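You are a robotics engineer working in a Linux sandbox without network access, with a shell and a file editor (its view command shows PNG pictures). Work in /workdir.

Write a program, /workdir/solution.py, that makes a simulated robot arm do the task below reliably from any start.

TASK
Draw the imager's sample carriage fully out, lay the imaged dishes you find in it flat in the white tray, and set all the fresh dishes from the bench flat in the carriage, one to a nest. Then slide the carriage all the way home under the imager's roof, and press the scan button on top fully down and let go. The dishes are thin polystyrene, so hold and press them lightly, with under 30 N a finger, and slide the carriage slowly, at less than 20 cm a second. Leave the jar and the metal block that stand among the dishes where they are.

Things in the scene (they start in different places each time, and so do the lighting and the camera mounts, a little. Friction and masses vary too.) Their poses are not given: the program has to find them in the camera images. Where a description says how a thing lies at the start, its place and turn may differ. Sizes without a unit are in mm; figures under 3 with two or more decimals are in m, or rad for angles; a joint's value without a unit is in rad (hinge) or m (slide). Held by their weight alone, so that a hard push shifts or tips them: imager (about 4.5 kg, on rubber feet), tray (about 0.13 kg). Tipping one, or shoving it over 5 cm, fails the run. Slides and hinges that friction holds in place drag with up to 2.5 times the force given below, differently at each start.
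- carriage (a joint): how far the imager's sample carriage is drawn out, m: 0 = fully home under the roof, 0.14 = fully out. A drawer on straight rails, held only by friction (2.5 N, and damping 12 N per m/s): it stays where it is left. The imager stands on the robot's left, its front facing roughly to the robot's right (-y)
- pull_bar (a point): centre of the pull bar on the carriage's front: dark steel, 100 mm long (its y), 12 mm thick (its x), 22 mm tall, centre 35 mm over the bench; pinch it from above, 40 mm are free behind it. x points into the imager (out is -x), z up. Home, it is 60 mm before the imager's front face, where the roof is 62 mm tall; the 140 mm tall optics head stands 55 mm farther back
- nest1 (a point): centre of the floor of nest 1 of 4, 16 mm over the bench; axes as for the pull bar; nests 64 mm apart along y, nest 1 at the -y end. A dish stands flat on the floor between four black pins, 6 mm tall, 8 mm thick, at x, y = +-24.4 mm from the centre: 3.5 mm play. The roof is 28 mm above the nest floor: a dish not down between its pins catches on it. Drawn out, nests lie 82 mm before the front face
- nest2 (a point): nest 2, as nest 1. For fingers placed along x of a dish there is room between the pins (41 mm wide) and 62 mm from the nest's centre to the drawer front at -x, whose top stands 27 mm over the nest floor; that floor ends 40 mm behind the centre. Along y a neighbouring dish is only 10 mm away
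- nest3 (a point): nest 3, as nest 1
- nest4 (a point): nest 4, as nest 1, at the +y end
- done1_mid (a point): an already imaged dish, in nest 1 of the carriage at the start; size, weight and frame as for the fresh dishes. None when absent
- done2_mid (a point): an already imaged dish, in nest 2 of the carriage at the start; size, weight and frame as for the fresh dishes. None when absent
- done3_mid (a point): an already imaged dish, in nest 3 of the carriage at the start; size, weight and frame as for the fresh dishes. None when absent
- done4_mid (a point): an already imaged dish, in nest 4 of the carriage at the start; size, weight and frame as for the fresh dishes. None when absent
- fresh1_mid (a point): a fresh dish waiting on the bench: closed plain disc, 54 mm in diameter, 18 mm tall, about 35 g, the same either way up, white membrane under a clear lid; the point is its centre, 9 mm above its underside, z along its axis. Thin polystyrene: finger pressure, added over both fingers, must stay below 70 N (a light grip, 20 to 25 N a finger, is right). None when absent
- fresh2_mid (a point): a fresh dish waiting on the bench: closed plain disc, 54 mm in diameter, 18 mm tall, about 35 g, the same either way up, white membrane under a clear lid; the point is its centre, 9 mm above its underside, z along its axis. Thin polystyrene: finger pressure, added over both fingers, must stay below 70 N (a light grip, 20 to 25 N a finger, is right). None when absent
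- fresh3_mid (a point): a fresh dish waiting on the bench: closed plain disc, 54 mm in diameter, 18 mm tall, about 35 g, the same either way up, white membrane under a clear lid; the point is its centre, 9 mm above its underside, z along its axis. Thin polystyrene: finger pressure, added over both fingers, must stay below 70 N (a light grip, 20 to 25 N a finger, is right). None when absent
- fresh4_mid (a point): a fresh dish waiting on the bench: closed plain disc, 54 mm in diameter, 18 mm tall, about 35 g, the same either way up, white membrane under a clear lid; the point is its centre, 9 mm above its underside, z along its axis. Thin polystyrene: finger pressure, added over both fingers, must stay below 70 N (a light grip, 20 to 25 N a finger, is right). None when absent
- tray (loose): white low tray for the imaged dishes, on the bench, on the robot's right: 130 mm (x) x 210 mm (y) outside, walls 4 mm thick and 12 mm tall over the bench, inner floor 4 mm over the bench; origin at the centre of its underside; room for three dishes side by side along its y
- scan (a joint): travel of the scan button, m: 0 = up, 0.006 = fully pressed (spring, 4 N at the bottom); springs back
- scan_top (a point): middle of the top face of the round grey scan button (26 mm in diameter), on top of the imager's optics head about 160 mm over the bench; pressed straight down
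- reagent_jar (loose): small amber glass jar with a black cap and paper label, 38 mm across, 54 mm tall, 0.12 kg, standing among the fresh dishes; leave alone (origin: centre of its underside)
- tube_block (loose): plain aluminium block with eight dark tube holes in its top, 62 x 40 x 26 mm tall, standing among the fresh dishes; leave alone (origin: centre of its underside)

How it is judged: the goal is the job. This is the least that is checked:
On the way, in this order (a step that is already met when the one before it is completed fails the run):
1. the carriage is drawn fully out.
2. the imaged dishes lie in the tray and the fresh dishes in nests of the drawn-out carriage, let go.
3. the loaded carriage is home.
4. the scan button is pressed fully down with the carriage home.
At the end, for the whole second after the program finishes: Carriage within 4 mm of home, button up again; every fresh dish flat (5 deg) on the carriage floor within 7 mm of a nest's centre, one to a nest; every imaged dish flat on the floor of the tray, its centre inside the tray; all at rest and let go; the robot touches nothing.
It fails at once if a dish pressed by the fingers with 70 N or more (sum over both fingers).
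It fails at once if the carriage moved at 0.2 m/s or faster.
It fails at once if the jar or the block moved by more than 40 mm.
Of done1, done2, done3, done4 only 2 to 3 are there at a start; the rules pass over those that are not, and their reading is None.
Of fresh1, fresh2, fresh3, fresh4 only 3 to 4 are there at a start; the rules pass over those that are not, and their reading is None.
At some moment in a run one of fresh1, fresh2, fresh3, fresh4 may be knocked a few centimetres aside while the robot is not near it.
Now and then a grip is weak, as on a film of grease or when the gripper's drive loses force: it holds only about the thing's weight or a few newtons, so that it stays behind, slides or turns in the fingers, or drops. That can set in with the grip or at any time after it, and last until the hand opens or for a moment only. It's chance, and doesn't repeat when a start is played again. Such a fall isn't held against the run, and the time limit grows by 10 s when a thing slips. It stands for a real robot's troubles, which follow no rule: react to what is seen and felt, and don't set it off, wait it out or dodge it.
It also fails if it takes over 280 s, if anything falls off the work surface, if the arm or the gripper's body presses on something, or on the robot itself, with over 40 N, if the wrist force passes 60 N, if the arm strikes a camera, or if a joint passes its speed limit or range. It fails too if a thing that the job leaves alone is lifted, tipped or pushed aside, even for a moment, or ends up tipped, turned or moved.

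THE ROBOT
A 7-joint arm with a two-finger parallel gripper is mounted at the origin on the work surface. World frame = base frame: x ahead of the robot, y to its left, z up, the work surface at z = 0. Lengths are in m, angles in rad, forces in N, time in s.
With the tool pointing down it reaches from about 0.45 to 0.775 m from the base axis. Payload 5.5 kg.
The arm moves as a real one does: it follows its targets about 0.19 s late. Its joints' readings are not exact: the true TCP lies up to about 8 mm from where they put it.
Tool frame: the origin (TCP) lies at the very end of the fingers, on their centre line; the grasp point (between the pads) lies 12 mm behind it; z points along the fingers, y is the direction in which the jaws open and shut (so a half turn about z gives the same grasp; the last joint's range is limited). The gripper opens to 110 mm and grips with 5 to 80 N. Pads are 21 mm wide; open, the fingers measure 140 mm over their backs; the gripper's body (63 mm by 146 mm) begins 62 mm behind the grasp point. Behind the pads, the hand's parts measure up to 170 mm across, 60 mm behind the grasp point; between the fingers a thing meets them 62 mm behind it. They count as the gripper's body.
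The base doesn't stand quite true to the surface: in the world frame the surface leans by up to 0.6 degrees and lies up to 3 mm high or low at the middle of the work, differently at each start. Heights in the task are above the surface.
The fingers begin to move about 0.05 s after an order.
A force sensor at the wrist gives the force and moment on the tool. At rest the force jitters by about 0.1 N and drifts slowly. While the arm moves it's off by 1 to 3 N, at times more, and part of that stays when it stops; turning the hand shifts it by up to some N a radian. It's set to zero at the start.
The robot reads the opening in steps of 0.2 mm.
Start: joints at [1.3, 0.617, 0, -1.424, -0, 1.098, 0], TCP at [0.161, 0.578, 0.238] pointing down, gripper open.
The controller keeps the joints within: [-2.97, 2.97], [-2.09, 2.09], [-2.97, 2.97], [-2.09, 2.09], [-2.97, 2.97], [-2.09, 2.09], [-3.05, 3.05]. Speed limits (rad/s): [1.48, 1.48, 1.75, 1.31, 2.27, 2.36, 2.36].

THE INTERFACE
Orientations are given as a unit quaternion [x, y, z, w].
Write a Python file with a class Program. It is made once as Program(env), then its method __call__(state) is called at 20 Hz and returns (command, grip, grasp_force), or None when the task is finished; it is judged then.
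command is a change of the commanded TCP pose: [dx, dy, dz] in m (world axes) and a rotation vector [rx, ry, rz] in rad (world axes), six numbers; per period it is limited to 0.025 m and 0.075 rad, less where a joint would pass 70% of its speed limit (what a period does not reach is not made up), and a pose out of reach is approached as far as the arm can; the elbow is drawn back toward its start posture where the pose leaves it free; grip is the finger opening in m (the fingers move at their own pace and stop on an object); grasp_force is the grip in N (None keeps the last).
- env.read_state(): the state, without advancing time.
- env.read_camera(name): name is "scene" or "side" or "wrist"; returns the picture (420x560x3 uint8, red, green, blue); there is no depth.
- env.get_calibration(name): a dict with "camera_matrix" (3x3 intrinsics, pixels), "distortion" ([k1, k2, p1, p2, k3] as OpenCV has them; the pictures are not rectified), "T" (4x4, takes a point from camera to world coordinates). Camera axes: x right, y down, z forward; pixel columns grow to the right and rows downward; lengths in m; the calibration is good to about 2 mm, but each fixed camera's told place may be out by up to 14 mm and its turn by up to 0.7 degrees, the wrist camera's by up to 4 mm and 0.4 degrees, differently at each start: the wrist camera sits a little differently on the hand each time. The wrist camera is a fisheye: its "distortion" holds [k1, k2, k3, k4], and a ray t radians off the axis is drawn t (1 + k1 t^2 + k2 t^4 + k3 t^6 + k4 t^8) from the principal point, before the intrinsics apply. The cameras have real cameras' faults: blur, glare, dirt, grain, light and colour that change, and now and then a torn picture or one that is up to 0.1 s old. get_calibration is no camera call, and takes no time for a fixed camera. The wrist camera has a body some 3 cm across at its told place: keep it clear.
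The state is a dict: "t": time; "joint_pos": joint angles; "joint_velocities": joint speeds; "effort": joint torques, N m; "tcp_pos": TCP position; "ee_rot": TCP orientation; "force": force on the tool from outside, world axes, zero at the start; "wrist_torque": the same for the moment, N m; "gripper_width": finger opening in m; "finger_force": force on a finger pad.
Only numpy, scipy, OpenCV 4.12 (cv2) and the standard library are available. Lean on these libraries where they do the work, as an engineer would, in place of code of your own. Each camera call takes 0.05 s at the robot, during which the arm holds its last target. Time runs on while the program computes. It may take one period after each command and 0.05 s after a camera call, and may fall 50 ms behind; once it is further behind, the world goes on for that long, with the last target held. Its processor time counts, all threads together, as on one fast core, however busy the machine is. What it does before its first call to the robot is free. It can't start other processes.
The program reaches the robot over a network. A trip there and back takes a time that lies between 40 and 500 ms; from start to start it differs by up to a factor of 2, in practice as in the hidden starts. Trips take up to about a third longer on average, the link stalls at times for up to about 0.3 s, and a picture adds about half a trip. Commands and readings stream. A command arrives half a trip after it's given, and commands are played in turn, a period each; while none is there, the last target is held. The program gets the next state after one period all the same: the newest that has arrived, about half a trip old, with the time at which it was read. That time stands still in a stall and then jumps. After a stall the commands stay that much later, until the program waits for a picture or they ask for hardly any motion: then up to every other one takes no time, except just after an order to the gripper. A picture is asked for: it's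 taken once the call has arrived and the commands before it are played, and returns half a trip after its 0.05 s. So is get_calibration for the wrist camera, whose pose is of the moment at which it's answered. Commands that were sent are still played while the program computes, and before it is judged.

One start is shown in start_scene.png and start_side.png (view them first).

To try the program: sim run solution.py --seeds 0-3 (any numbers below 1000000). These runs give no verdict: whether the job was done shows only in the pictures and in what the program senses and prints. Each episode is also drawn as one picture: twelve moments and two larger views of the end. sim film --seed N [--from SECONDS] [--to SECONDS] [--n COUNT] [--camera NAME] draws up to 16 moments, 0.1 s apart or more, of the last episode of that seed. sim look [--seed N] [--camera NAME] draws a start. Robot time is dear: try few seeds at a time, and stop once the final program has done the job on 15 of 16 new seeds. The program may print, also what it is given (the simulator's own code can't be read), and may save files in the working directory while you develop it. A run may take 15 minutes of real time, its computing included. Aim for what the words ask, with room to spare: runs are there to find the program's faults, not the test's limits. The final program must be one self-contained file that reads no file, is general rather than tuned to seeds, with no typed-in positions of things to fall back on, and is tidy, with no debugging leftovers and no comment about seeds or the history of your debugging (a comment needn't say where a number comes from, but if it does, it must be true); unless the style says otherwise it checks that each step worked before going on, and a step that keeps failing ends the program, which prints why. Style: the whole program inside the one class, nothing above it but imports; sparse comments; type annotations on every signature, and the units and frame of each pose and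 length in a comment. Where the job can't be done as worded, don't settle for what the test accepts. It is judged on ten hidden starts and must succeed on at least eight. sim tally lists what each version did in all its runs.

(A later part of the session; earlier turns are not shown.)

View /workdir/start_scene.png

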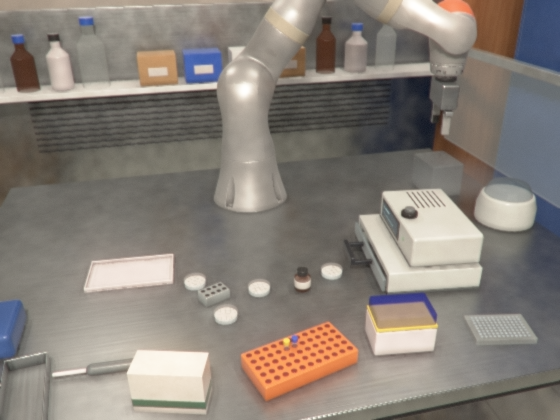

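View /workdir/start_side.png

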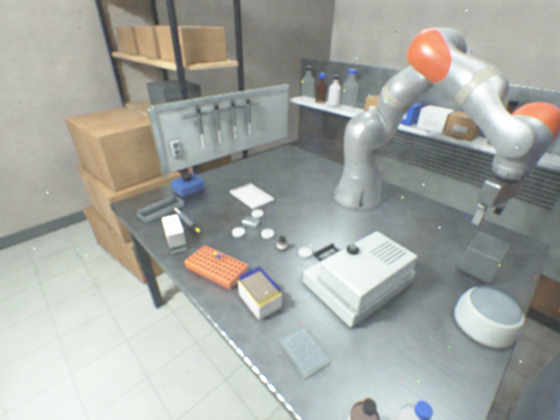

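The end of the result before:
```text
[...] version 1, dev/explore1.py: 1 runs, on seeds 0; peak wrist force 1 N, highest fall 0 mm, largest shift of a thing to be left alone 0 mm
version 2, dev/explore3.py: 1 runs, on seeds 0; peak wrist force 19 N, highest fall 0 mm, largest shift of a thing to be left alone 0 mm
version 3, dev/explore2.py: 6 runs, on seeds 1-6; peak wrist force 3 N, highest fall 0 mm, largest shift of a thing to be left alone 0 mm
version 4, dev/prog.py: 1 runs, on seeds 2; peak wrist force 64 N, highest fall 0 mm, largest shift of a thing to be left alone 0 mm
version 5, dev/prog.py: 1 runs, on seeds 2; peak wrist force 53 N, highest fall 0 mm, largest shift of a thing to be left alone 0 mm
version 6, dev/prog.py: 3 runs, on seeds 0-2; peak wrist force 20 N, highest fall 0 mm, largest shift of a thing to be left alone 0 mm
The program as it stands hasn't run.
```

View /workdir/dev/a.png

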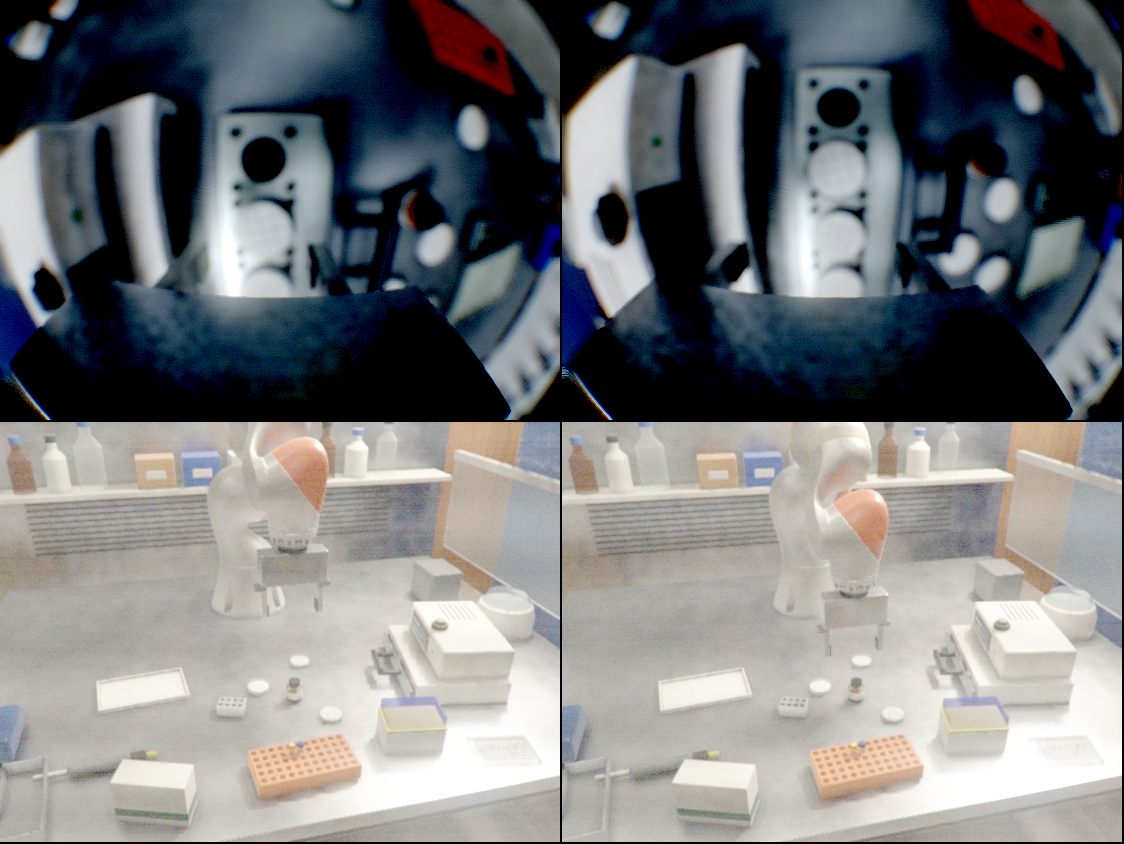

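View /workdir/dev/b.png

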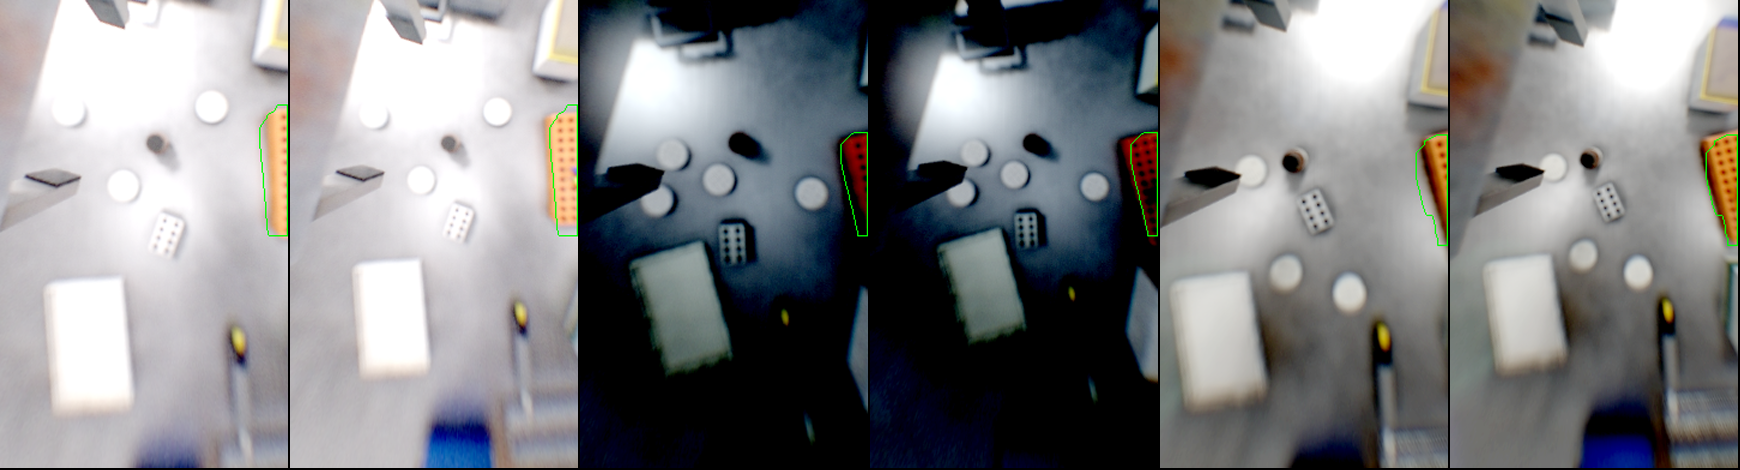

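```bash
cd /workdir; cp solution.py dev/v1.py; python3 - <<'EOF'
s=open('solution.py').read()
vision=s[s.index('    # ---- vision ----'):s.index('    def head_outline(')]
top='''from collections.abc import Generator, Iterable, Sequence
from itertools import chain, product
from types import SimpleNamespace
from typing import Any

import cv2
import numpy as np
from scipy.ndimage import maximum_filter
from scipy.optimize import least_squares, linear_sum_assignment
from scipy.spatial.transform import Rotation


class Program:
    """Swaps the dishes in the imager's carriage, closes it and starts the scan.

    Lengths are in m, angles in rad, forces in N. Points are in the world frame, as the arm's
    readings give it, unless a comment says otherwise. A pose is (x, y, z, yaw about z).
    A rise is a height over the bench. The hand's yaw is the bearing from the TCP to the wrist
    camera; the jaws open across it. An outline has rows of (x, y, z, the outward normal's x and y,
    +1 if it is brighter inside or -1 if darker). Steps are generators that yield one command a period.
    """

    UP = np.array([0.0, 0.0, 1.0])
    GRID = 0.002  # m per cell of the top-down maps
    BENCH = (0.26, 0.80, -0.56, 0.40)  # m, world: x and y limits of the mapped bench
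    SURVEY = ((0.51, 0.13), (0.62, 0.0), (0.51, -0.11), (0.58, -0.25))  # m, world: camera stations

    # m, imager frame: origin on the bench under the pull bar at home, x into the imager
    TRAVEL = 0.14
    BAR_GRIP = 0.031
    HEAD_CENTRE = (0.2, -0.001, 0.14)
    BUTTON = (0.141, -0.02, 0.163)
    NEST_RISE = 0.016
    NESTS = tuple((-0.022, y, 0.016) for y in (-0.096, -0.032, 0.032, 0.096))  # with the carriage out
    WINDOW_RADIUS = 0.0185

    # m, dish frame: origin at the centre of the underside
    DISH_RADIUS = 0.027
    DISH_HEIGHT = 0.018
    MEMBRANE_RADIUS = 0.025
    MEMBRANE_HEIGHT = 0.016
    DISH_GRIP = 0.0045

    TRAY_RISE = 0.004  # m
    CARRY = 0.07  # m, rise of the TCP between places
    OPENING = 0.07  # m, jaws around a dish
    FIRM, LIGHT = 20.0, 10.0  # N a finger

    def __init__(self, env: Any) -> None:
        self.env = env
        self.state: dict[str, Any] = {"t": -1.0}
        self.state_is_new = False
        self.grip, self.grip_force = 0.11, self.FIRM  # m, N
        self.heights: list[tuple[float, float, float, float]] = []  # m, world: bench x, y, z and its error
        self.fixed_shift = {"scene": np.zeros(3), "side": np.zeros(3)}  # m, world: corrects the told places
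        self.dishes: list[SimpleNamespace] = []
        self.jar: np.ndarray | None = None  # m, world x and y
        self.is_open = False
        self.steps = self.run()

    def __call__(self, state: dict[str, Any]) -> tuple[np.ndarray, float, float] | None:
        self.state_is_new = state["t"] > self.state["t"]
        self.state = state
        try:
            return next(self.steps), self.grip, self.grip_force
        except StopIteration:
            print("Done: dishes swapped, carriage home, scan button pressed.")
        except RuntimeError as reason:
            print(f"Stopped: {reason}.")
        return None

    # ---- the job ----

    def run(self) -> Generator:
        self.target = self.tcp()  # m, world: the commanded TCP
        self.attitude = Rotation.from_quat(self.state["ee_rot"])
        self.yaw = float(np.arctan2(*-self.attitude.as_matrix()[1::-1, 0]))
        self.wrist = self.env.get_calibration("wrist")
        self.mount = np.linalg.inv(self.hand()) @ self.wrist["T"]  # m, camera frame to tool frame
        fixed = [self.look(name) for name in self.fixed_shift]
        yield from self.find_imager()
        yield from self.calibrate_wrist()
        yield from self.survey(fixed)
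        yield from self.clear_the_way()
        yield from self.open_carriage(0.0)
        yield from self.unload()
        yield from self.load()
        yield from self.close_carriage()
        yield from self.press_button()

    def find_imager(self) -> Generator:
        area = (0.25, 0.80, 0.12, 0.70)  # m, world: the robot's left
        centred = self.placed(self.head_outline(), np.append(np.negative(self.HEAD_CENTRE), 0))
        for station in ((0.48, 0.43), (0.56, 0.45), (0.48, 0.33)):  # m, world
            view = yield from self.look_from(np.array(station), 0.27, self.yaw)
            score, yaws = self.match(self.edge_field(view, area, self.HEAD_CENTRE[2]), centred, np.radians(np.arange(50, 131, 2.5)))
            for centre, cell in self.peaks(score, area, 0.25)[:1]:
                origin = self.at(np.array([*centre, 0, yaws[cell]]), np.multiply(self.HEAD_CENTRE, (-1, -1, 0)))
                fit = self.fit_head(view, np.append(origin, yaws[cell]))
                if fit.support > 0.4:
                    self.imager = fit.pose  # m, world
                    return
        raise RuntimeError("the imager was not found")

    def calibrate_wrist(self) -> Generator:
        """Sees the optics head twice from one place, the hand turned: the difference is the camera's mounting error."""
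        for _ in range(3):
            centre, hands, fits = self.at(self.imager, self.HEAD_CENTRE), [], []
            for yaw in (self.yaw, -self.yaw):
                view = yield from self.look_from(centre, 0.215, yaw)
                hands.append(view.hand[:2, :2])
                fits.append(self.fit_head(view, self.imager))
            first, second = (self.at(fit.pose, self.HEAD_CENTRE) for fit in fits)
            error = np.linalg.solve(hands[0] - hands[1], (first - second)[:2])  # m, tool frame
            self.imager = (fits[0].pose + fits[1].pose) / 2
            if min(fit.support for fit in fits) > 0.4 and np.linalg.norm(error) < 0.007:
                self.mount[:2, 3] -= error
                self.imager[:2] -= (hands[0] + hands[1]) @ error / 2
                self.heights.append((*centre[:2], self.imager[2], 0.003))
                return
        raise RuntimeError("the wrist camera could not be calibrated")

    def survey(self, fixed: list[SimpleNamespace]) -> Generator:
        """Maps the tray, the block, the jar, the fresh dishes and the coloured clutter."""
        views = yield from self.look_over_bench()
        views.append((yield from self.look_from(self.find_tray(views[-2:]), 0.15, -0.9)))
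        self.tray = self.refine_tray(views[-1], self.find_tray(views[-2:]))  # m, world
        z = self.level(self.tray)[0]
        coloured = (sum(self.coloured(view, z + 0.025) for view in views) > 1).astype(np.uint8)
        self.clutter = cv2.morphologyEx(coloured, cv2.MORPH_OPEN, np.ones((17, 17)))
        self.block = self.find_block(views[:-1], z)  # m, world
        self.dishes = [self.new_dish(xy, 0.0, False) for xy in self.spot_dishes(views)]
        for name, view in zip(self.fixed_shift, fixed):
            self.fixed_shift[name] = self.misplacement(view)
            view.centre += self.fixed_shift[name]
        self.jar = self.find_jar(views[:-1] + fixed, z)
        self.clutter = cv2.morphologyEx(coloured, cv2.MORPH_OPEN, np.ones((5, 5)))
        self.add_unknown(self.spot_dishes(fixed))

    def clear_the_way(self) -> Generator:
        """Moves aside any dish that the drawn-out carriage would hit or shut in."""
        for _ in range(8):
            self.grip = 0.11
            view = yield from self.look_from(self.at(self.imager, (-0.11, 0, 0)), 0.15, self.square_yaw())
            self.track(self.spot_dishes([view]))
            dish = next((dish for dish in self.dishes if dish.lost or not self.is_handy(dish)), None)
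            if dish is None:
                return
            if (yield from self.fetch(dish)):
                yield from self.park(dish)
        raise RuntimeError("the carriage's way could not be cleared")

    def open_carriage(self, out: float) -> Generator:
        out = yield from self.slide_to_stop(out, self.TRAVEL)
        if abs(out - self.TRAVEL) > 0.01:
            raise RuntimeError(f"the carriage stops {1000 * out:.0f} mm out")
        self.imager[:3] = self.at(self.imager, (self.TRAVEL - out, 0, 0))
        self.is_open = True

    def unload(self) -> Generator:
        for _ in range(3):
            views = yield from self.look_over_carriage()
            covered = self.covered_nests(views)
            self.refine_carriage(views, covered)
            if not covered:
                return
            for n in covered:
                dish = self.new_dish(self.nest(n), self.NEST_RISE, True)
                self.measure(dish, views)
                self.dishes.append(dish)
            yield from self.stow_all()
        raise RuntimeError("the carriage could not be emptied")

    def load(self) -> Generator:
        for _ in range(3):
            yield from self.stow_all()
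            covered = self.covered_nests((yield from self.look_over_carriage()))
            fresh = [dish for dish in self.dishes if not dish.imaged]
            for dish in fresh:
                if self.nest_of(dish) not in covered:
                    dish.stowed, dish.lost = False, True
            if len(fresh) < 3:
                self.add_unknown(self.spot_dishes((yield from self.look_over_bench())))
            elif all(dish.stowed for dish in fresh):
                return
        raise RuntimeError("not all fresh dishes could be found and loaded")

    def close_carriage(self) -> Generator:
        for _ in range(2):
            out = yield from self.slide_to_stop(self.TRAVEL, 0.0)
            if abs(out) < 0.008:
                return
            print("The carriage caught on its way in; checking the dishes.")
            yield from self.open_carriage(out)
            for dish in self.dishes:
                if not dish.imaged:
                    dish.stowed, dish.lost = False, True
            yield from self.load()
        raise RuntimeError("the carriage does not go home")

    def press_button(self) -> Generator:
        yaw = self.square_yaw()
        for _ in range(3):
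            self.grip = 0.11
            yield from self.move(np.append(self.target[:2], 0.215), yaw)
            fit = self.fit_head((yield from self.look_from(self.at(self.imager, self.HEAD_CENTRE), 0.215, yaw)), self.imager)
            top = self.at(fit.pose if fit.support > 0.4 else self.imager, self.BUTTON)
            top[2] = self.level(top)[0] + self.BUTTON[2]
            self.grip = 0.0
            yield from self.go(top + 0.03 * self.UP, yaw)
            yield from self.go(top + 0.006 * self.UP, yaw, 0.1)
            touched = yield from self.feel(-self.UP, 0.014, 0.8, 0.014)
            bottom = yield from self.feel(-self.UP, 0.012, 6.0, 0.002)
            yield from self.shift(self.tcp() + 0.004 * self.UP)
            yield from self.go(top + 0.04 * self.UP, yaw, 0.1)
            if touched is not None and bottom is not None and touched[2] - bottom[2] > 0.003:
                return
        raise RuntimeError("the scan button does not go down")

    # ---- the carriage ----

    def slide_to_stop(self, out: float, goal: float) -> Generator:
        """Slides the carriage from `out` toward `goal` (m of travel) until something stops it; returns where."""
        way = 1 if goal else -1
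        for _ in range(4):
            out, stopped = yield from self.slide(out, goal, way)
            if stopped:
                return out
            print("The pull bar slipped; gripping it again.")
        raise RuntimeError("the pull bar cannot be held")

    def slide(self, out: float, goal: float, way: int) -> Generator:
        """One pinch of the bar and one stroke; returns the travel (m) and whether a stop ended it."""
        yaw, heading = self.square_yaw(), self.at(self.imager, (-way, 0, 0)) - self.imager[:3]
        # Pinching a little ahead keeps the closing fingers from pressing the carriage against a stop.
        bar = self.at(self.imager, (-np.clip(out + 0.003 * way, 0.003, self.TRAVEL - 0.003), self.bar_grip_offset(), 0))
        bar[2] = self.level(bar)[0] + self.BAR_GRIP
        self.grip, self.grip_force = 0.036, self.LIGHT
        yield from self.go(bar + 0.045 * self.UP, yaw)
        yield from self.go(bar, yaw, 0.1)
        rest = yield from self.rest_force()
        yield from self.jaws(0.006, 0.05)
        if self.state["gripper_width"] < 0.009:
            raise RuntimeError("the pull bar is not where it was seen")
        end = self.at(self.imager, (-goal, 0, 0))
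        speed, stopped = 0.0, False  # m a period
        while not stopped and self.state["gripper_width"] < 0.016 and (left := (end - self.target) @ heading - 0.005) > 0:
            force = self.state["force"] - rest
            speed, stopped = min(speed + 0.0003, 0.0025, 0.0003 + left / 6), -force @ heading > 12.0
            # The hand yields sideways and vertically, so that it follows the rails.
            yield self.step(self.target + heading * speed + 5e-6 * (force - heading * (force @ heading)), yaw)
        if not stopped and self.state["gripper_width"] < 0.016:
            yield from self.hold(0.2)
            stopped = (yield from self.feel(heading, 0.016, 3.0, 0.016)) is not None
        yield from self.shift(self.target + heading * ((self.tcp() - self.target) @ heading))
        out = way * float((self.tcp() - self.imager[:3]) @ heading - (self.state["gripper_width"] - 0.012) / 2)
        yield from self.jaws(max(0.026, self.state["gripper_width"] + 0.004), 0.06)
        yield from self.move(self.target + 0.045 * self.UP, yaw, 0.15)
        return out, stopped

    def look_over_carriage(self) -> Generator:
        self.grip, views = 0.11, []
        stations = self.at(self.imager, [(self.NESTS[0][0], y, 0) for y in (-0.05, 0.05)])
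        for station in sorted(stations, key=lambda station: np.linalg.norm(station - self.target)):
            views.append((yield from self.look_from(station, self.level(station)[0] + 0.095, self.square_yaw())))
        return views

    def covered_nests(self, views: list[SimpleNamespace]) -> list[int]:
        """An empty nest shows the dark round window in its floor."""
        window, z = self.ring(self.WINDOW_RADIUS, (0, 0, 0), -1), self.level(self.imager)[0] + self.NEST_RISE
        score = np.max([self.match(self.edge_field(view, self.BENCH, z), window)[0] for view in views], axis=0)
        return [n for n in range(4) if self.sample(maximum_filter(score, 9), self.nest(n)) < 0.7]

    def refine_carriage(self, views: list[SimpleNamespace], covered: list[int]) -> None:
        windows = [self.ring(self.WINDOW_RADIUS, self.NESTS[n], -1) for n in range(4) if n not in covered]
        if not windows:
            return
        level = self.level(self.imager)[0]
        slack = (0.005, 0.005, 0.002, 0.002) if covered else (0.005, 0.005, 0.005, 0.01)
        fit = self.fit(views, np.vstack(windows), np.array([*self.imager[:2], level, self.imager[3]]), slack, 0.007)
        if fit.support < 0.4:
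            raise RuntimeError("the nests cannot be measured")
        self.imager = np.array([*fit.pose[:2], level, fit.pose[3]])
        if not covered:
            # The floor's height is known by touch, so what the picture differs by is the camera's error.
            self.mount[2, 3] += fit.pose[2] - level

    # ---- the dishes ----

    def new_dish(self, xy: np.ndarray, rise: float, imaged: bool) -> SimpleNamespace:
        """`xy` (m, world) and `rise` (m) place its underside; `seat` is where it was last to be put, (x, y, rise)."""
        return SimpleNamespace(xy=xy[:2], rise=rise, imaged=imaged, seat=None, flat=True, seen=False,
                               lost=False, handled=False, stowed=False, tries=0, misses=0)

    def stow_all(self) -> Generator:
        """Takes the imaged dishes to the tray while there are any in hand or nest, else the fresh ones to the nests."""
        imaged = any(dish.imaged and not dish.stowed for dish in self.dishes)
        while waiting := [dish for dish in self.dishes if dish.imaged == imaged and not dish.stowed]:
            dish = max(waiting, key=lambda dish: (dish.lost, dish.rise > 0, min(self.best_yaw(dish)[1], 0.01), dish.xy[1]))
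            dish.tries += 1
            if dish.tries > 6:
                raise RuntimeError("a dish keeps slipping or will not lie flat")
            if not (yield from self.fetch(dish)):
                continue
            if not (dish.seen or dish.flat):
                yield from self.park(dish)
            elif imaged:
                dish.stowed = yield from self.set_down(dish, self.tray_slot(dish), self.TRAY_RISE, self.tray[3] - np.pi / 2)
            else:
                dish.stowed = yield from self.set_down(dish, self.free_nest(dish), self.NEST_RISE, self.square_yaw())

    def fetch(self, dish: SimpleNamespace) -> Generator:
        """Locates the dish and picks it up; returns whether it is in the hand."""
        on_bench = dish.rise == 0
        if dish.lost or (on_bench and not (yield from self.look_at(dish))):
            yield from self.search(dish)
            if dish.lost and dish.handled:
                raise RuntimeError("a dropped dish cannot be found")
            if dish.lost:
                self.dishes = [other for other in self.dishes if other is not dish]
            if dish.lost or dish.stowed:
                return False
        return (yield from self.pick(dish))

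    def look_at(self, dish: SimpleNamespace) -> Generator:
        """Measures the dish from straight above, following it if it has moved; returns whether it was seen."""
        self.grip = self.OPENING
        for _ in range(2):
            expected = dish.xy
            view = yield from self.look_from(dish.xy, self.level(dish.xy)[0] + self.CARRY + 0.005, self.best_yaw(dish)[0])
            self.track(self.spot_dishes([view]))
            if np.linalg.norm(dish.xy - expected) < 0.02:
                break
        return self.measure(dish, [view])

    def search(self, dish: SimpleNamespace) -> Generator:
        """Looks for a knocked or dropped dish: close by and at any height, in its seat by touch, then all over the bench."""
        print("A dish is not where it should be; looking for it.")
        dish.lost, dish.seen, self.grip, views = True, False, 0.11, []
        for offset in ((0.03, 0.05), (0.03, -0.05), (-0.02, 0.0)):  # m, world
            station = self.clear_of_imager(dish.xy + offset)
            views.append((yield from self.look_from(station, self.level(station)[0] + 0.11, self.square_yaw())))
        self.track(self.spot_dishes(views))
        if dish.lost and dish.handled:
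            self.find_perched(dish, views)
        if not dish.lost:
            self.measure(dish, views)
        seats = [np.append(self.nest(n), self.NEST_RISE) for n in self.covered_nests(views) if self.is_open and self.is_vacant(self.nest(n), dish)]
        seats += [dish.seat] if dish.imaged and dish.seat is not None and dish.seat[2] == self.TRAY_RISE else []
        seat = min(seats, key=lambda seat: np.linalg.norm(seat[:2] - dish.xy), default=None)
        if seat is not None and np.linalg.norm(seat[:2] - dish.xy) < (0.06 if dish.lost else 0.005) and dish.rise < seat[2] + 0.006 + dish.lost:
            proud = yield from self.probe(seat[:2] if dish.lost else dish.xy, seat[2], 0.02 if dish.lost else 0.01)
            if proud is not None:
                dish.xy = seat[:2] if dish.lost else dish.xy
                dish.lost, dish.flat = False, proud < 0.002
                dish.rise = seat[2] + (0 if dish.flat else proud / 2)
                dish.stowed = dish.flat and dish.imaged == (seat[2] == self.TRAY_RISE)
                return
        if dish.lost:
            views = yield from self.look_over_bench()
            self.track(self.spot_dishes(views + [self.look(name) for name in self.fixed_shift]), 0.5)
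        if not dish.lost and dish.rise == 0 and not (yield from self.look_at(dish)):
            dish.lost = not self.measure(dish, views)

    def pick(self, dish: SimpleNamespace) -> Generator:
        level, doubt = self.level(dish.xy)
        base = np.append(dish.xy, level + dish.rise)
        yaw, gap = self.best_yaw(dish)
        unsure = not (dish.seen or dish.flat)
        self.grip, self.grip_force = 0.082 if unsure else self.OPENING if gap > 0.004 else 0.063, self.FIRM
        yield from self.go(np.append(dish.xy, level + self.CARRY + 0.005), yaw)
        if not dish.flat or gap < 0.001:
            start = 0.026 if unsure or gap < 0.001 else 0.012  # m over the dish's underside
            yield from self.go(base + start * self.UP, yaw, 0.1)
            yield from self.feel(-self.UP, start - self.DISH_GRIP, 2.0)
            yield from self.shift(self.tcp() + 0.001 * self.UP)
        elif doubt > 0.0009:
            yield from self.go(base + (0.002 + 2.5 * doubt) * self.UP, yaw, 0.12)
            yield from self.touch_floor(dish.rise, 0.012 + 5 * doubt)
        else:
            yield from self.go(base + self.DISH_GRIP * self.UP, yaw, 0.12)
        yield from self.jaws(0.044, 0.07)
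        dish.handled = dish.handled or self.is_holding()
        steps = self.move(np.append(self.way_out(dish), self.target[2] + 0.002), yaw, 0.05)
        return (yield from self.while_holding(dish, chain(steps, self.lift())))

    def set_down(self, dish: SimpleNamespace, xy: np.ndarray, rise: float, yaw: float) -> Generator:
        """Carries the held dish to a floor `rise` m over the bench and lets go; returns whether it lies flat there."""
        level, doubt = self.level(xy)
        over, dish.seat = np.append(xy, level + self.CARRY), np.append(xy, rise)
        if not (yield from self.while_holding(dish, chain(self.move(over, yaw, 0.3, self.detour(dish, over)), self.go(over, yaw)))):
            return False
        # The quick part ends high enough for the fingers to clear the dish, should it drop out on the way.
        start = self.DISH_HEIGHT + 0.003 + 2 * doubt  # m, fingertips over the floor
        self.grip_force = self.LIGHT
        steps = chain(self.go(np.append(xy, level + rise + start), yaw, 0.12),
                      self.feel(-self.UP, start - 0.001 + 2.5 * doubt, 2.0, start - 0.002 - 2.5 * doubt))
        if not (yield from self.while_holding(dish, steps)):
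            return False
        landed = self.tcp()[2]
        yield from self.shift(self.tcp() + 0.0004 * self.UP)
        yield from self.jaws(0.066, 0.07)
        if doubt > 0.0015:
            yield from self.touch_floor(rise, 0.03)
        early = landed - self.level(xy)[0] - rise - self.DISH_GRIP
        yield from self.go(np.append(xy, level + self.CARRY), yaw, 0.15)
        was_flat, dish.xy, dish.rise = dish.flat, xy, rise
        seen = self.measure(dish, [self.look()])
        dish.flat = was_flat and abs(early) < 0.0025 and np.linalg.norm(dish.xy - xy) < 0.0055
        if not dish.flat and (rise == 0 or not seen):
            dish.lost = True
        elif not dish.flat:
            proud = yield from self.probe(dish.xy, rise, 0.01)
            dish.lost, dish.flat = proud is None, proud is not None and proud < 0.002
            dish.rise += 0 if dish.flat or dish.lost else proud / 2
        if not dish.flat:
            dish.misses += 1
            print("A dish did not settle as expected.")
        return dish.flat

    def park(self, dish: SimpleNamespace) -> Generator:
        """Sets the held dish down on a free patch of the bench."""
        room = self.room(dish, True)
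        spots = np.dstack(np.indices(room.shape)[::-1]) * self.GRID + self.BENCH[::2]
        radius = np.linalg.norm(spots, axis=2)
        allowed = (radius > 0.46) & (radius < 0.68) & (spots[..., 1] > self.tray[1]) & (spots[..., 1] < self.imager[1] - 0.1)
        merit = np.minimum(room, 0.065) - 0.05 * np.linalg.norm(spots - self.target[:2], axis=2) + allowed
        dish.xy, dish.rise = spots[np.unravel_index(merit.argmax(), merit.shape)], 0.0
        yield from self.set_down(dish, dish.xy, 0.0, self.best_yaw(dish)[0])

    def probe(self, xy: np.ndarray, rise: float, clear: float) -> Generator:
        """Touches a dish's lid from `clear` m above; returns how far (m) it stands proud of lying flat, or None if none is there."""
        level, doubt = self.level(xy)
        lid = np.append(xy, level + rise + self.DISH_HEIGHT)
        self.grip = 0.0
        yield from self.go(np.append(xy, level + self.CARRY), self.yaw)
        yield from self.go(lid + (clear + 2 * doubt) * self.UP, self.yaw, 0.1)
        contact = yield from self.feel(-self.UP, clear + 0.003 + 4 * doubt, 1.5)
        yield from self.shift(self.tcp() + 0.005 * self.UP)
        yield from self.lift()
        return None if contact is None else contact[2] - lid[2] - max(0.0, 2 * doubt - 0.002)

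    def touch_floor(self, rise: float, reach: float) -> Generator:
        """Feels for a floor `rise` m over the bench, notes its height and stops at the gripping height."""
        contact = yield from self.feel(-self.UP, reach, 2.0)
        if contact is None:
            raise RuntimeError("no floor was felt where one should be")
        self.heights.append((*contact[:2], contact[2] - rise, 0.0007))
        yield from self.shift(contact + self.DISH_GRIP * self.UP)

    def is_holding(self) -> bool:
        return abs(self.state["gripper_width"] - 2 * self.DISH_RADIUS) < 0.004

    def while_holding(self, dish: SimpleNamespace, steps: Iterable[np.ndarray]) -> Generator:
        """Runs the steps unless the dish leaves the fingers; returns whether it is still held."""
        for command in steps:
            yield command
            if not self.is_holding():
                print("The dish is not in the fingers.")
                dish.xy, dish.lost = self.tcp()[:2], True
                yield self.step(self.target + 0.01 * self.UP, self.yaw)
                yield from self.lift()
                return False
        return True

    # ---- the map ----

    def square_yaw(self) -> float:
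        """The hand yaw that lays the jaws along the carriage's travel."""
        return float(self.imager[3] - np.pi / 2)

    def nest(self, n: int) -> np.ndarray:
        return self.at(self.imager, self.NESTS[n])[:2]

    def nest_of(self, dish: SimpleNamespace) -> int | None:
        return next((n for n in range(4) if dish.rise > 0.01 and np.linalg.norm(self.nest(n) - dish.xy) < 0.009), None)

    def is_vacant(self, xy: np.ndarray, but: SimpleNamespace) -> bool:
        return all(dish is but or dish.lost or np.linalg.norm(dish.xy - xy) > 0.057 for dish in self.dishes)

    def free_nest(self, dish: SimpleNamespace) -> np.ndarray:
        for n in range(4):
            if self.is_vacant(self.nest(n), dish):
                return self.nest(n)
        raise RuntimeError("no nest is free")

    def tray_slot(self, dish: SimpleNamespace) -> np.ndarray:
        """The ends of the tray are filled first; a dish that met a wall goes a little farther in."""
        imaged = [other for other in self.dishes if other.imaged]
        span = (0.064 if len(imaged) > 2 else 0.045) - 0.005 * min(dish.misses, 2)  # m, tray y
        wanted = (span, -span, 0.0)[min(sum(other.stowed for other in imaged), 2)]
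        for y in sorted(np.linspace(-span, span, 65), key=lambda y: abs(y - wanted)):
            if self.is_vacant(xy := self.at(self.tray, (0, y, 0))[:2], dish):
                return xy
        raise RuntimeError("the tray has no room left")

    def level(self, point: np.ndarray) -> tuple[float, float]:
        """The bench's z under a point and its standard error (m), from a plane through the heights so far."""
        known = np.array(self.heights)
        rows = np.column_stack([np.ones(len(known)), known[:, :2] - point[:2]]) / known[:, 3:]
        covariance = np.linalg.inv(rows.T @ rows + np.diag([0.02 ** -2, 0.008 ** -2, 0.008 ** -2]))
        plane = covariance @ rows.T @ (known[:, 2] / known[:, 3])
        return float(plane[0]), float(np.sqrt(covariance[0, 0]))

    def cell(self, xy: np.ndarray) -> np.ndarray:
        """(column, row) in the bench map."""
        return np.round((xy[..., :2] - self.BENCH[::2]) / self.GRID).astype(int)

    def sample(self, grid: np.ndarray, xy: np.ndarray) -> np.ndarray:
        cells = np.clip(self.cell(xy), 0, np.array(grid.shape[::-1]) - 1)
        return grid[cells[..., 1], cells[..., 0]]

    def room(self, but: SimpleNamespace | None, is_open: bool, above: float = 0.0, with_dishes: bool = True) -> np.ndarray:
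        """Bench map of the distance (m) to the nearest thing that rises higher than `above` m."""
        mask, out = self.clutter.copy(), self.TRAVEL * is_open
        # m, each in its own frame: x limits, half width and rise of the housing, carriage, drawer front, bar, tray and block
        boxes = [(self.imager, 0.06, 0.33, 0.168, 0.062), (self.imager, 0.056 - out, 0.06, 0.138, self.NEST_RISE),
                 (self.imager, 0.046 - out, 0.056 - out, 0.152, 0.043), (self.imager, -0.006 - out, 0.046 - out, 0.051, 0.046),
                 (self.tray, -0.065, 0.065, 0.105, 0.012), (self.block, -0.032, 0.032, 0.021, 0.026)]
        for pose, x0, x1, y, rise in boxes:
            if rise > above:
                corners = self.at(pose, [(x0, -y, 0), (x1, -y, 0), (x1, y, 0), (x0, y, 0)])
                cv2.fillConvexPoly(mask, self.cell(corners).astype(np.int32), 1)
        discs = [(dish.xy, self.DISH_RADIUS, dish.rise + self.DISH_HEIGHT) for dish in self.dishes if with_dishes and dish is not but]
        for xy, radius, rise in discs + ([] if self.jar is None else [(self.jar, 0.024, 0.054)]):
            if rise > above:
                cv2.circle(mask, self.cell(xy).tolist(), round(radius / self.GRID), 1, -1)
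        return cv2.distanceTransform(1 - mask, cv2.DIST_L2, 5) * self.GRID

    def best_yaw(self, dish: SimpleNamespace, is_open: bool | None = None) -> tuple[float, float]:
        """The hand yaw that leaves the fingers most room around a dish, and that room (m)."""
        if self.nest_of(dish) is not None:
            return self.square_yaw(), 0.01
        above = dish.rise + (0 if dish.flat else 0.008)
        room = self.room(dish, self.is_open if is_open is None else is_open, above)
        # m, about the dish with x toward the camera: the fingers' footprints, and the corners of the hand
        fingers = list(product((-0.011, 0, 0.011), (-0.05, -0.04, -0.03, 0.03, 0.04, 0.05), [0]))
        corners = list(product((-0.032, 0.032), (-0.085, 0.085), [0])) + [(0.087, 0, 0)]
        yaws = np.arctan2(dish.xy[1], dish.xy[0]) + np.radians(np.arange(-90, 91, 5))
        poses = [np.array([*dish.xy, 0, yaw]) for yaw in yaws]
        gaps = np.array([self.sample(room, self.at(pose, fingers)).min() for pose in poses])
        gaps -= np.array([self.depth(self.at(pose, corners)).max() > 0.105 for pose in poses])
        best = np.argmax(np.minimum(gaps, 0.02) - 0.003 * np.abs(yaws - self.square_yaw()))
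        return float(yaws[best]), float(gaps[best])

    def depth(self, points: np.ndarray) -> np.ndarray:
        """x in the imager frame, m."""
        return (points[..., :2] - self.imager[:2]) @ [np.cos(self.imager[3]), np.sin(self.imager[3])]

    def clear_of_imager(self, xy: np.ndarray) -> np.ndarray:
        return xy - max(0.0, self.depth(xy) + 0.015) * np.array([np.cos(self.imager[3]), np.sin(self.imager[3])])

    def is_handy(self, dish: SimpleNamespace) -> bool:
        """Whether a dish is clear of the carriage's travel and can be gripped with the carriage out."""
        shut, drawn = (self.sample(self.room(dish, is_open), dish.xy) for is_open in (False, True))
        if drawn < min(shut, self.DISH_RADIUS + 0.008):
            return False
        return self.best_yaw(dish, True)[1] >= min(0.008, self.best_yaw(dish, False)[1])

    def way_out(self, dish: SimpleNamespace) -> np.ndarray:
        """The nearest place (m, world) from which a dish on the bench lifts past everything tall."""
        if dish.rise > 0:
            return dish.xy
        spots = dish.xy + np.array(list(product(np.linspace(-0.03, 0.03, 21), repeat=2)))
        room = self.sample(self.room(dish, self.is_open, 0.03), spots)
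        return spots[np.argmax(np.minimum(room, self.DISH_RADIUS + 0.002) - 0.2 * np.linalg.norm(spots - dish.xy, axis=1))]

    def bar_grip_offset(self) -> float:
        """Where along the bar (m, imager y) the outer finger ends up clear of the jar."""
        offsets = np.array([0.0, -0.02, 0.02])
        tips = self.at(self.imager, [(-self.TRAVEL - 0.025, y, 0) for y in offsets])
        return float(offsets[np.minimum(np.linalg.norm(tips[:, :2] - self.jar, axis=1), 0.06).argmax()])

    def detour(self, dish: SimpleNamespace, goal: np.ndarray) -> np.ndarray:
        """Control point (m, world) of the carrying path that passes least over things a dropped dish would hit."""
        start, u = self.target, np.linspace(0, 1, 40)[:, None, None]
        bends = (start + goal) / 2 + np.array(list(product(np.linspace(-0.3, 0.3, 21), np.linspace(-0.3, 0.3, 21), [0])))
        paths = ((1 - u) ** 2 * start + 2 * u * (1 - u) * bends + u ** 2 * goal)[..., :2]
        risk = 1 + 3 * np.clip(1 - self.sample(self.room(dish, self.is_open), paths) / 0.04, 0, 1)
        risk += 6 * np.clip(1 - self.sample(self.room(dish, self.is_open, 0.025), paths) / 0.04, 0, 1)
        risk += 60 * np.clip(1 - np.linalg.norm(paths - self.jar, axis=2) / 0.09, 0, 1)
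        radius, ends = np.linalg.norm(paths, axis=2), np.linalg.norm([start[:2], goal[:2]], axis=1)
        risk += 1000 * ((radius < min(0.425, *ends) - 0.002) | (radius > max(0.69, *ends) + 0.002))
        risk += 1000 * (self.depth(paths) > max(-0.01, self.depth(start) + 0.002))
        return bends[(risk[1:] * np.linalg.norm(np.diff(paths, axis=0), axis=2)).sum(axis=0).argmin()]

    # ---- finding things ----

    def look_over_bench(self) -> Generator:
        self.grip, views = 0.11, []
        yield from self.move(np.append(self.target[:2], max(self.target[2], 0.2)), self.yaw)
        for station in self.SURVEY:
            views.append((yield from self.look_from(np.array(station), 0.2, -0.3)))
        return views

    def fit_head(self, view: SimpleNamespace, guess: np.ndarray) -> SimpleNamespace:
        return self.fit([view], self.head_outline(), guess, (0.01, 0.01, 0.01, 0.03), 0.006)

    def find_tray(self, views: list[SimpleNamespace]) -> np.ndarray:
        area = (0.25, 0.80, -0.62, -0.04)  # m, world: the robot's right
        field = sum(self.edge_field(view, area, self.imager[2] + 0.008) for view in views) / len(views)
        outline = self.tray_outline()
        score, yaws = self.match(field, outline[outline[:, 5] > 0], np.radians(np.arange(-45, 46, 3)))
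        centre, cell = self.peaks(score, area, -1.0)[0]
        return np.array([*centre, self.level(centre)[0], yaws[cell]])

    def refine_tray(self, view: SimpleNamespace, guess: np.ndarray) -> np.ndarray:
        """The rim and the floor's edge look alike, so the fit is tried from neighbouring places too."""
        guesses = [np.append(self.at(guess, (x, y, 0)), guess[3]) for x, y in product((0, -0.009, 0.009), repeat=2)]
        fits = [self.fit([view], self.tray_outline(), pose, (0.01, 0.01, 0.003, 0.03), 0.004) for pose in guesses]
        best = max(fits, key=lambda fit: fit.support)
        if best.support < 0.2:
            raise RuntimeError("the tray was not found")
        return best.pose

    def find_block(self, views: list[SimpleNamespace], z: float) -> np.ndarray:
        # m, block frame
        holes = np.vstack([self.ring(0.0048, hole, -1, 8) for hole in product((-0.0225, -0.0075, 0.0075, 0.0225), (-0.01, 0.01), [0])])
        field = sum(self.edge_field(view, self.BENCH, z + 0.026) for view in views) / len(views)
        score, yaws = self.match(field, holes, np.radians(np.arange(0, 180, 10)))
        for centre, cell in self.peaks(score * (1 - cv2.dilate(self.clutter, np.ones((21, 21)))), self.BENCH, 0.25):
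            return np.array([*centre, z, yaws[cell]])
        raise RuntimeError("the block was not found")

    def find_jar(self, views: list[SimpleNamespace], z: float) -> np.ndarray:
        cap = self.ring(0.0135, (0, 0, 0), -1, 32)
        score = np.mean([maximum_filter(self.match(self.edge_field(view, self.BENCH, z + 0.05), cap)[0], 3) for view in views], axis=0)
        for centre, _ in self.peaks(score * (self.room(None, False) > 0.012), self.BENCH, 0.3):
            return centre
        raise RuntimeError("the jar was not found")

    def misplacement(self, view: SimpleNamespace) -> np.ndarray:
        """The shift (m, world) that makes a fixed camera agree with the wrist camera about the dishes."""
        score, votes = np.pad(self.dish_score(view, 0.0), 25), np.zeros((51, 51))
        for column, row in (self.cell(dish.xy) for dish in self.dishes):
            votes += score[row:row + 51, column:column + 51]
        if votes.max() < 0.55 * max(len(self.dishes), 2):
            return np.zeros(3)
        return np.append((25 - np.array(np.unravel_index(votes.argmax(), votes.shape))[::-1]) * self.GRID, 0)

    def dish_score(self, view: SimpleNamespace, rise: float) -> np.ndarray:
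        level = self.level(self.block if view.hand is None else view.centre)[0]
        field = self.edge_field(view, self.BENCH, level + rise + self.MEMBRANE_HEIGHT - 0.002)
        return self.match(field, self.ring(self.MEMBRANE_RADIUS, (0, 0, 0), 1))[0]

    def spot_dishes(self, views: list[SimpleNamespace]) -> list[np.ndarray]:
        """Centres (m, world x and y) of the dishes seen on the open bench, within the arm's reach."""
        score = np.max([self.dish_score(view, 0.0) for view in views], axis=0)
        room = self.room(None, self.is_open, with_dishes=False)
        return [xy for xy, cell in self.peaks(score, self.BENCH, 0.72) if room[cell] > 0.015 and 0.36 < np.linalg.norm(xy) < 0.78]

    def add_unknown(self, seen: list[np.ndarray]) -> None:
        for xy in seen:
            if all(np.linalg.norm(dish.xy - xy) > 0.04 for dish in self.dishes):
                self.dishes.append(self.new_dish(xy, 0.0, False))

    def track(self, seen: list[np.ndarray], lost_within: float = 0.12) -> None:
        """Pairs the lost dishes and those on the bench with the centres seen, preferring that most have not moved."""
        dishes = [dish for dish in self.dishes if dish.lost or dish.rise == 0]
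        if not seen or not dishes:
            return
        apart = np.linalg.norm(np.array([dish.xy for dish in dishes])[:, None] - np.array(seen), axis=2)
        near = apart < np.array([[lost_within if dish.lost else 0.09] for dish in dishes])
        cost = np.where(near, np.where(apart < 0.015, -10, apart - 1), 0)
        for i, j in zip(*linear_sum_assignment(cost)):
            if near[i, j]:
                dishes[i].xy, dishes[i].rise, dishes[i].flat, dishes[i].lost = seen[j], 0.0, True, False

    def find_perched(self, dish: SimpleNamespace, views: list[SimpleNamespace]) -> None:
        """Looks for a dropped dish on top of other things, at the rise at which two views agree."""
        rises = np.arange(0.0, 0.05, 0.008)
        scores = np.array([np.sort([self.dish_score(view, rise) for view in views], axis=0)[-2:].mean(axis=0) for rise in rises])
        for xy, cell in self.peaks(scores.max(axis=0), self.BENCH, 0.6):
            rise = rises[scores[:, cell[0], cell[1]].argmax()]
            known = any(other is not dish and not other.lost and np.linalg.norm(other.xy - xy) < 0.012 and rise < other.rise + 0.01 for other in self.dishes)
            if not known and np.linalg.norm(xy - dish.xy) < 0.12:
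                fit = self.fit(views, self.dish_outline(), np.array([*xy, self.level(xy)[0] + rise, 0]), (0.01, 0.01, 0.01, 1e-4), 0.005)
                if fit.support > 0.4:
                    dish.xy, dish.rise = fit.pose[:2], max(fit.pose[2] - self.level(xy)[0], 0.001)
                    dish.lost, dish.flat, dish.seen = False, False, True
                    return

    def measure(self, dish: SimpleNamespace, views: list[SimpleNamespace]) -> bool:
        """Refines the dish's place by its rim; returns whether that was seen."""
        pose = np.array([*dish.xy, self.level(dish.xy)[0] + dish.rise, 0])
        fit = self.fit(views, self.dish_outline(), pose, (0.005, 0.005, 1e-4, 1e-4), 0.005)
        seen = fit.support > 0.55 and fit.in_sight > 0.5
        if seen:
            dish.xy = fit.pose[:2]
        dish.seen = seen or (dish.seen and not dish.flat)
        return seen

    # ---- motion ----

    def tcp(self) -> np.ndarray:
        return np.array(self.state["tcp_pos"], float)

    def hand(self) -> np.ndarray:
        """Tool frame to world frame, m."""
        pose = np.eye(4)
        pose[:3, :3], pose[:3, 3] = Rotation.from_quat(self.state["ee_rot"]).as_matrix(), self.tcp()
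        return pose

    def step(self, point: np.ndarray, yaw: float) -> np.ndarray:
        """The command to a TCP point; near the base the hand leans just enough to spare the elbow's limit."""
        radius = np.linalg.norm(point[:2])
        # m: the wrist lies 0.284 behind the TCP and keeps 0.418 from the shoulder, which is 0.36 high
        lean = max(0.0, np.sqrt(max(0.418 ** 2 - (point[2] + 0.284 - 0.36) ** 2, 0.0)) - radius) / 0.284
        attitude = Rotation.from_rotvec(np.cross(self.UP, point) / radius * lean) * Rotation.from_euler("xz", [np.pi, yaw + np.pi])
        command = np.concatenate([point - self.target, (attitude * self.attitude.inv()).as_rotvec()])
        self.target, self.attitude, self.yaw = point, attitude, yaw
        return command

    def hold(self, seconds: float) -> Generator:
        until = self.state["t"] + seconds
        while self.state["t"] < until:
            yield np.zeros(6)

    def shift(self, point: np.ndarray) -> Generator:
        """Puts the target at a point a few mm away at once."""
        yield self.step(point, self.yaw)
        yield from self.hold(0.35)

    def lift(self) -> Generator:
        yield from self.move(np.append(self.target[:2], max(self.target[2], self.level(self.target)[0] + self.CARRY)), self.yaw, 0.15)

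    def move(self, goal: np.ndarray, yaw: float, speed: float = 0.35, bend: np.ndarray | None = None) -> Generator:
        """Sends a smooth path to the goal, at most `speed` m/s and within the joints' speeds, without waiting for the arm."""
        start, start_yaw = self.target, self.yaw
        bend = (start + goal) / 2 if bend is None else bend

        def path(time: np.ndarray) -> tuple[np.ndarray, np.ndarray]:
            u = (time * time * (3 - 2 * time))[:, None]
            return (1 - u) ** 2 * start + 2 * u * (1 - u) * bend + u * u * goal, start_yaw + u[:, 0] * (yaw - start_yaw)

        points, yaws = path(np.linspace(0, 1, 41))
        base = np.arctan2(points[:, 1], points[:, 0])
        elbow = 2 * np.arccos(np.clip(np.linalg.norm(points + (0, 0, 0.284 - 0.36), axis=1) / 0.82, 0, 1))  # the arm is 0.82 m long
        strides = np.linalg.norm(np.diff(points, axis=0), axis=1)
        turns = np.abs(np.diff([base, elbow, yaws, yaws - base])).max(axis=1) / (0.85, 0.75, 1.3, 1.35)  # rad/s
        seconds = max(40 * strides.max() / speed, 40 * turns.max(), 2 * np.sqrt(strides.sum()), 0.05)
        for point, heading in zip(*path(np.linspace(0, 1, int(np.ceil(20 * seconds)) + 1)[1:])):
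            yield self.step(point, heading)

    def go(self, goal: np.ndarray, yaw: float, speed: float = 0.35) -> Generator:
        """Moves to the goal and waits for the arm, making up any motion that the controller left out."""
        for _ in range(3):
            yield from self.move(goal, yaw, speed)
            still, before = 0, self.tcp()
            while still < 12:
                turn = (Rotation.from_quat(self.state["ee_rot"]) * self.attitude.inv()).magnitude()
                if np.linalg.norm(self.tcp() - goal) < 0.0004 and turn < 0.003:
                    return
                yield np.zeros(6)
                if self.state_is_new:
                    still = still + 1 if np.linalg.norm(self.tcp() - before) < 0.0002 else 0
                    before = self.tcp()
            self.target, self.attitude = self.tcp(), Rotation.from_quat(self.state["ee_rot"])
        if np.linalg.norm(self.tcp() - goal) > 0.003:
            raise RuntimeError(f"the arm does not reach {goal.round(3)}")

    def rest_force(self) -> Generator:
        readings = []
        for _ in range(3):
            yield np.zeros(6)
            readings.append(self.state["force"])
        return np.mean(readings, axis=0)

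    def feel(self, heading: np.ndarray, reach: float, force: float, brisk: float = 0.0) -> Generator:
        """Creeps up to `reach` m until the force against it rises by `force` N; returns the TCP there, or None.

        The arm is very stiff, so the force is bounded by how far the target may lead it. Only the
        first `brisk` m, where whatever is met gives way, allow a longer lead.
        """
        rest, start = (yield from self.rest_force()), self.target
        until = self.state["t"] + 2 + reach / 0.0007
        while (self.tcp() - start) @ heading < reach and self.state["t"] < until:
            if (rest - self.state["force"]) @ heading > force:
                return self.tcp()
            most = 0.0016 if (self.target - start) @ heading < brisk else 0.00065  # m
            lead = (self.target - self.tcp()) @ heading
            yield self.step(self.target + heading * np.clip(most - lead, 0, most / 6), self.yaw)
        return None

    def jaws(self, opening: float, speed: float) -> Generator:
        """Runs the jaws to an opening (m) at `speed` m/s and waits for them."""
        start = self.state["gripper_width"]
        for width in np.linspace(start, opening, int(abs(opening - start) / speed * 20) + 2)[1:]:
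            self.grip = float(width)
            yield np.zeros(6)
        yield from self.hold(0.25)

'''
vision=vision.replace("seen=seen.mean(), miss=miss, weight=weight)","in_sight=seen.mean())").replace("SimpleNamespace(pose=estimate[:4], grow=estimate[4], ","SimpleNamespace(pose=estimate[:4], ")
vision=vision.replace("A fifth unknown, `grow` (m), takes up","A fifth unknown (m) takes up")
vision=vision.replace("return cv2.morphologyEx(cv2.morphologyEx(mask, cv2.MORPH_CLOSE, np.ones((7, 7))), cv2.MORPH_OPEN, np.ones((17, 17)))","return cv2.morphologyEx(mask, cv2.MORPH_CLOSE, np.ones((7, 7)))")
vision=vision.replace("list[tuple[np.ndarray, float, tuple[int, int]]]","list[tuple[np.ndarray, tuple[int, int]]]").replace("world (x, y) in m, score and map cell","world (x, y) in m and map cell").replace("area[::2], float(score[cell]), cell)","area[::2], cell)")
tail='''    def head_outline(self) -> np.ndarray:
        """m, imager frame: the optics head's top, its six vents and the button's collar."""
        vents = [self.rectangle(0.002, 0.049, (0.18 + 0.014 * i, 0.068, 0.14), -1, 0.012) for i in range(6)]
        collar = self.ring(0.02, (*self.BUTTON[:2], 0.146), -1)
        return np.vstack([self.rectangle(0.0822, 0.136, self.HEAD_CENTRE, 1), collar, *vents])

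    def tray_outline(self) -> np.ndarray:
        """m, tray frame: the outside and the inside of its rim, and the bright part of its floor."""
        edges = ((0.066, 0.106, 0.012, 1), (0.061, 0.101, 0.012, -1), (0.056, 0.096, 0.004, 1))
        return np.vstack([self.rectangle(x, y, (0, 0, z), shade) for x, y, z, shade in edges])

    def dish_outline(self) -> np.ndarray:
        """m, dish frame: the white membrane under the lid."""
        return self.ring(self.MEMBRANE_RADIUS, (0, 0, self.MEMBRANE_HEIGHT), 1)
'''
open('solution.py','w').write(top+vision+tail)
EOF
python3 - <<'EOF'
w=open('/workdir/dev/wrap.txt').read()
w+='''    def _p(self,*a): print('  %.1f'%self.state['t'],*a)
    def _d(self,d): return '%s(%.1f %.1f r%.1f%s)'%('I' if d.imaged else 'F',*(d.xy*1e3),d.rise*1e3,''.join(' '+k for k in('flat','seen','lost','stowed') if getattr(d,k)))
    def fit(self,views,o,g,sl,r):
        f=super().fit(views,o,g,sl,r); who=sys._getframe(1).f_code.co_name
        if who!='refine_tray' and who!='<listcomp>': self._p('fit',who,'d',((f.pose-g)*1e3).round(1),'sup %.2f %.2f'%(f.support,f.in_sight))
        return f
    def refine_tray(self,v,g):
        r=super().refine_tray(v,g); self._p('tray',g,r); return r
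    def survey(self,f):
        yield from super().survey(f); self._p('imager',self.imager,'block',self.block,'jar',self.jar,self.fixed_shift,[self._d(d) for d in self.dishes])
    def slide(self,*a):
        r=yield from super().slide(*a); self._p('slide',r); return r
    def covered_nests(self,v):
        r=super().covered_nests(v); self._p('covered',r); return r
    def feel(self,h,reach,force,brisk=0.0):
        s=self.target.copy(); t=self.state['t']; r=yield from super().feel(h,reach,force,brisk)
        l=self.level(s); self._p('feel %.1fs'%(self.state['t']-t),'hit' if r is not None else 'none','moved %.1f rise %.1f doubt %.1f'%((self.tcp()-s)@h*1e3,(self.tcp()[2]-l[0])*1e3,l[1]*1e3)); return r
    def pick(self,d):
        self._p('pick',self._d(d),np.round(self.best_yaw(d),3)); r=yield from super().pick(d); return r
    def search(self,d):
        self._p('search',self._d(d)); yield from super().search(d); self._p('searched',self._d(d))
    def set_down(self,d,xy,*a):
        r=yield from super().set_down(d,xy,*a); self._p('set_down',xy,r,self._d(d)); return r
'''
open('/workdir/dev/wrap.txt','w').write(w)
EOF
cat > dev/t9.py <<'EOF'
from off import *
import time
tr={0:[ 0.4602,-0.3509,0.0035,0.0754],1:[ 0.4848,-0.2952,0.0026,0.2783],2:[ 0.4077,-0.3465,-0.0004,0.1504]}
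for k in tr:
    sh,L=load(k); sv=[s for s in sh if s['who'][:1]==['survey']]; P.imager=sv[0]['imager'];P.heights=sv[0]['heights']
    v=[mk(s) for s in sv]; t=time.process_time(); g=P.find_tray(v[-2:]); print(k,g,P.refine_tray(v[-1],g),tr[k],time.process_time()-t)
    print([ (round(f.support,2),((f.pose-tr[k])[:2]*1e3).round().tolist()) for f in [P.fit([v[-1]],P.tray_outline(),np.append(P.at(g,(x,y,0)),g[3]),(0.01,0.01,0.003,0.03),0.004) for x in(0,-.009,.009) for y in (0,-.009,.009)]])
EOF
python3 dev/t9.py
```

```text
0 [ 0.46   -0.352   0.0053  0.1047] [ 0.4601 -0.3521  0.0041  0.077 ] [0.4602, -0.3509, 0.0035, 0.0754] 0.320823922
[(0.53, [-0.0, -1.0]), (0.52, [1.0, -14.0]), (0.41, [-1.0, 10.0]), (0.47, [-11.0, -2.0]), (0.48, [-10.0, -14.0]), (0.34, [-12.0, 10.0]), (0.46, [11.0, -1.0]), (0.48, [12.0, -13.0]), (0.36, [10.0, 12.0])]
1 [ 0.484  -0.296   0.0013  0.2618] [ 0.4846 -0.2944  0.0017  0.2794] [0.4848, -0.2952, 0.0026, 0.2783] 0.29668115400000006
[(0.78, [-0.0, 1.0]), (0.68, [3.0, -11.0]), (0.6, [-3.0, 12.0]), (0.55, [-11.0, -2.0]), (0.49, [-8.0, -15.0]), (0.41, [-15.0, 9.0]), (0.57, [11.0, 4.0]), (0.5, [14.0, -8.0]), (0.44, [8.0, 15.0])]
2 [ 0.408  -0.346   0.0039  0.1571] [ 0.4075 -0.3467 -0.0023  0.1493] [0.4077, -0.3465, -0.0004, 0.1504] 0.29661736400000027
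[(0.77, [-0.0, -0.0]), (0.72, [2.0, -13.0]), (0.63, [-2.0, 13.0]), (0.53, [-12.0, -2.0]), (0.52, [-10.0, -15.0]), (0.45, [-14.0, 11.0]), (0.53, [11.0, 2.0]), (0.51, [13.0, -11.0]), (0.43, [9.0, 15.0])]
```

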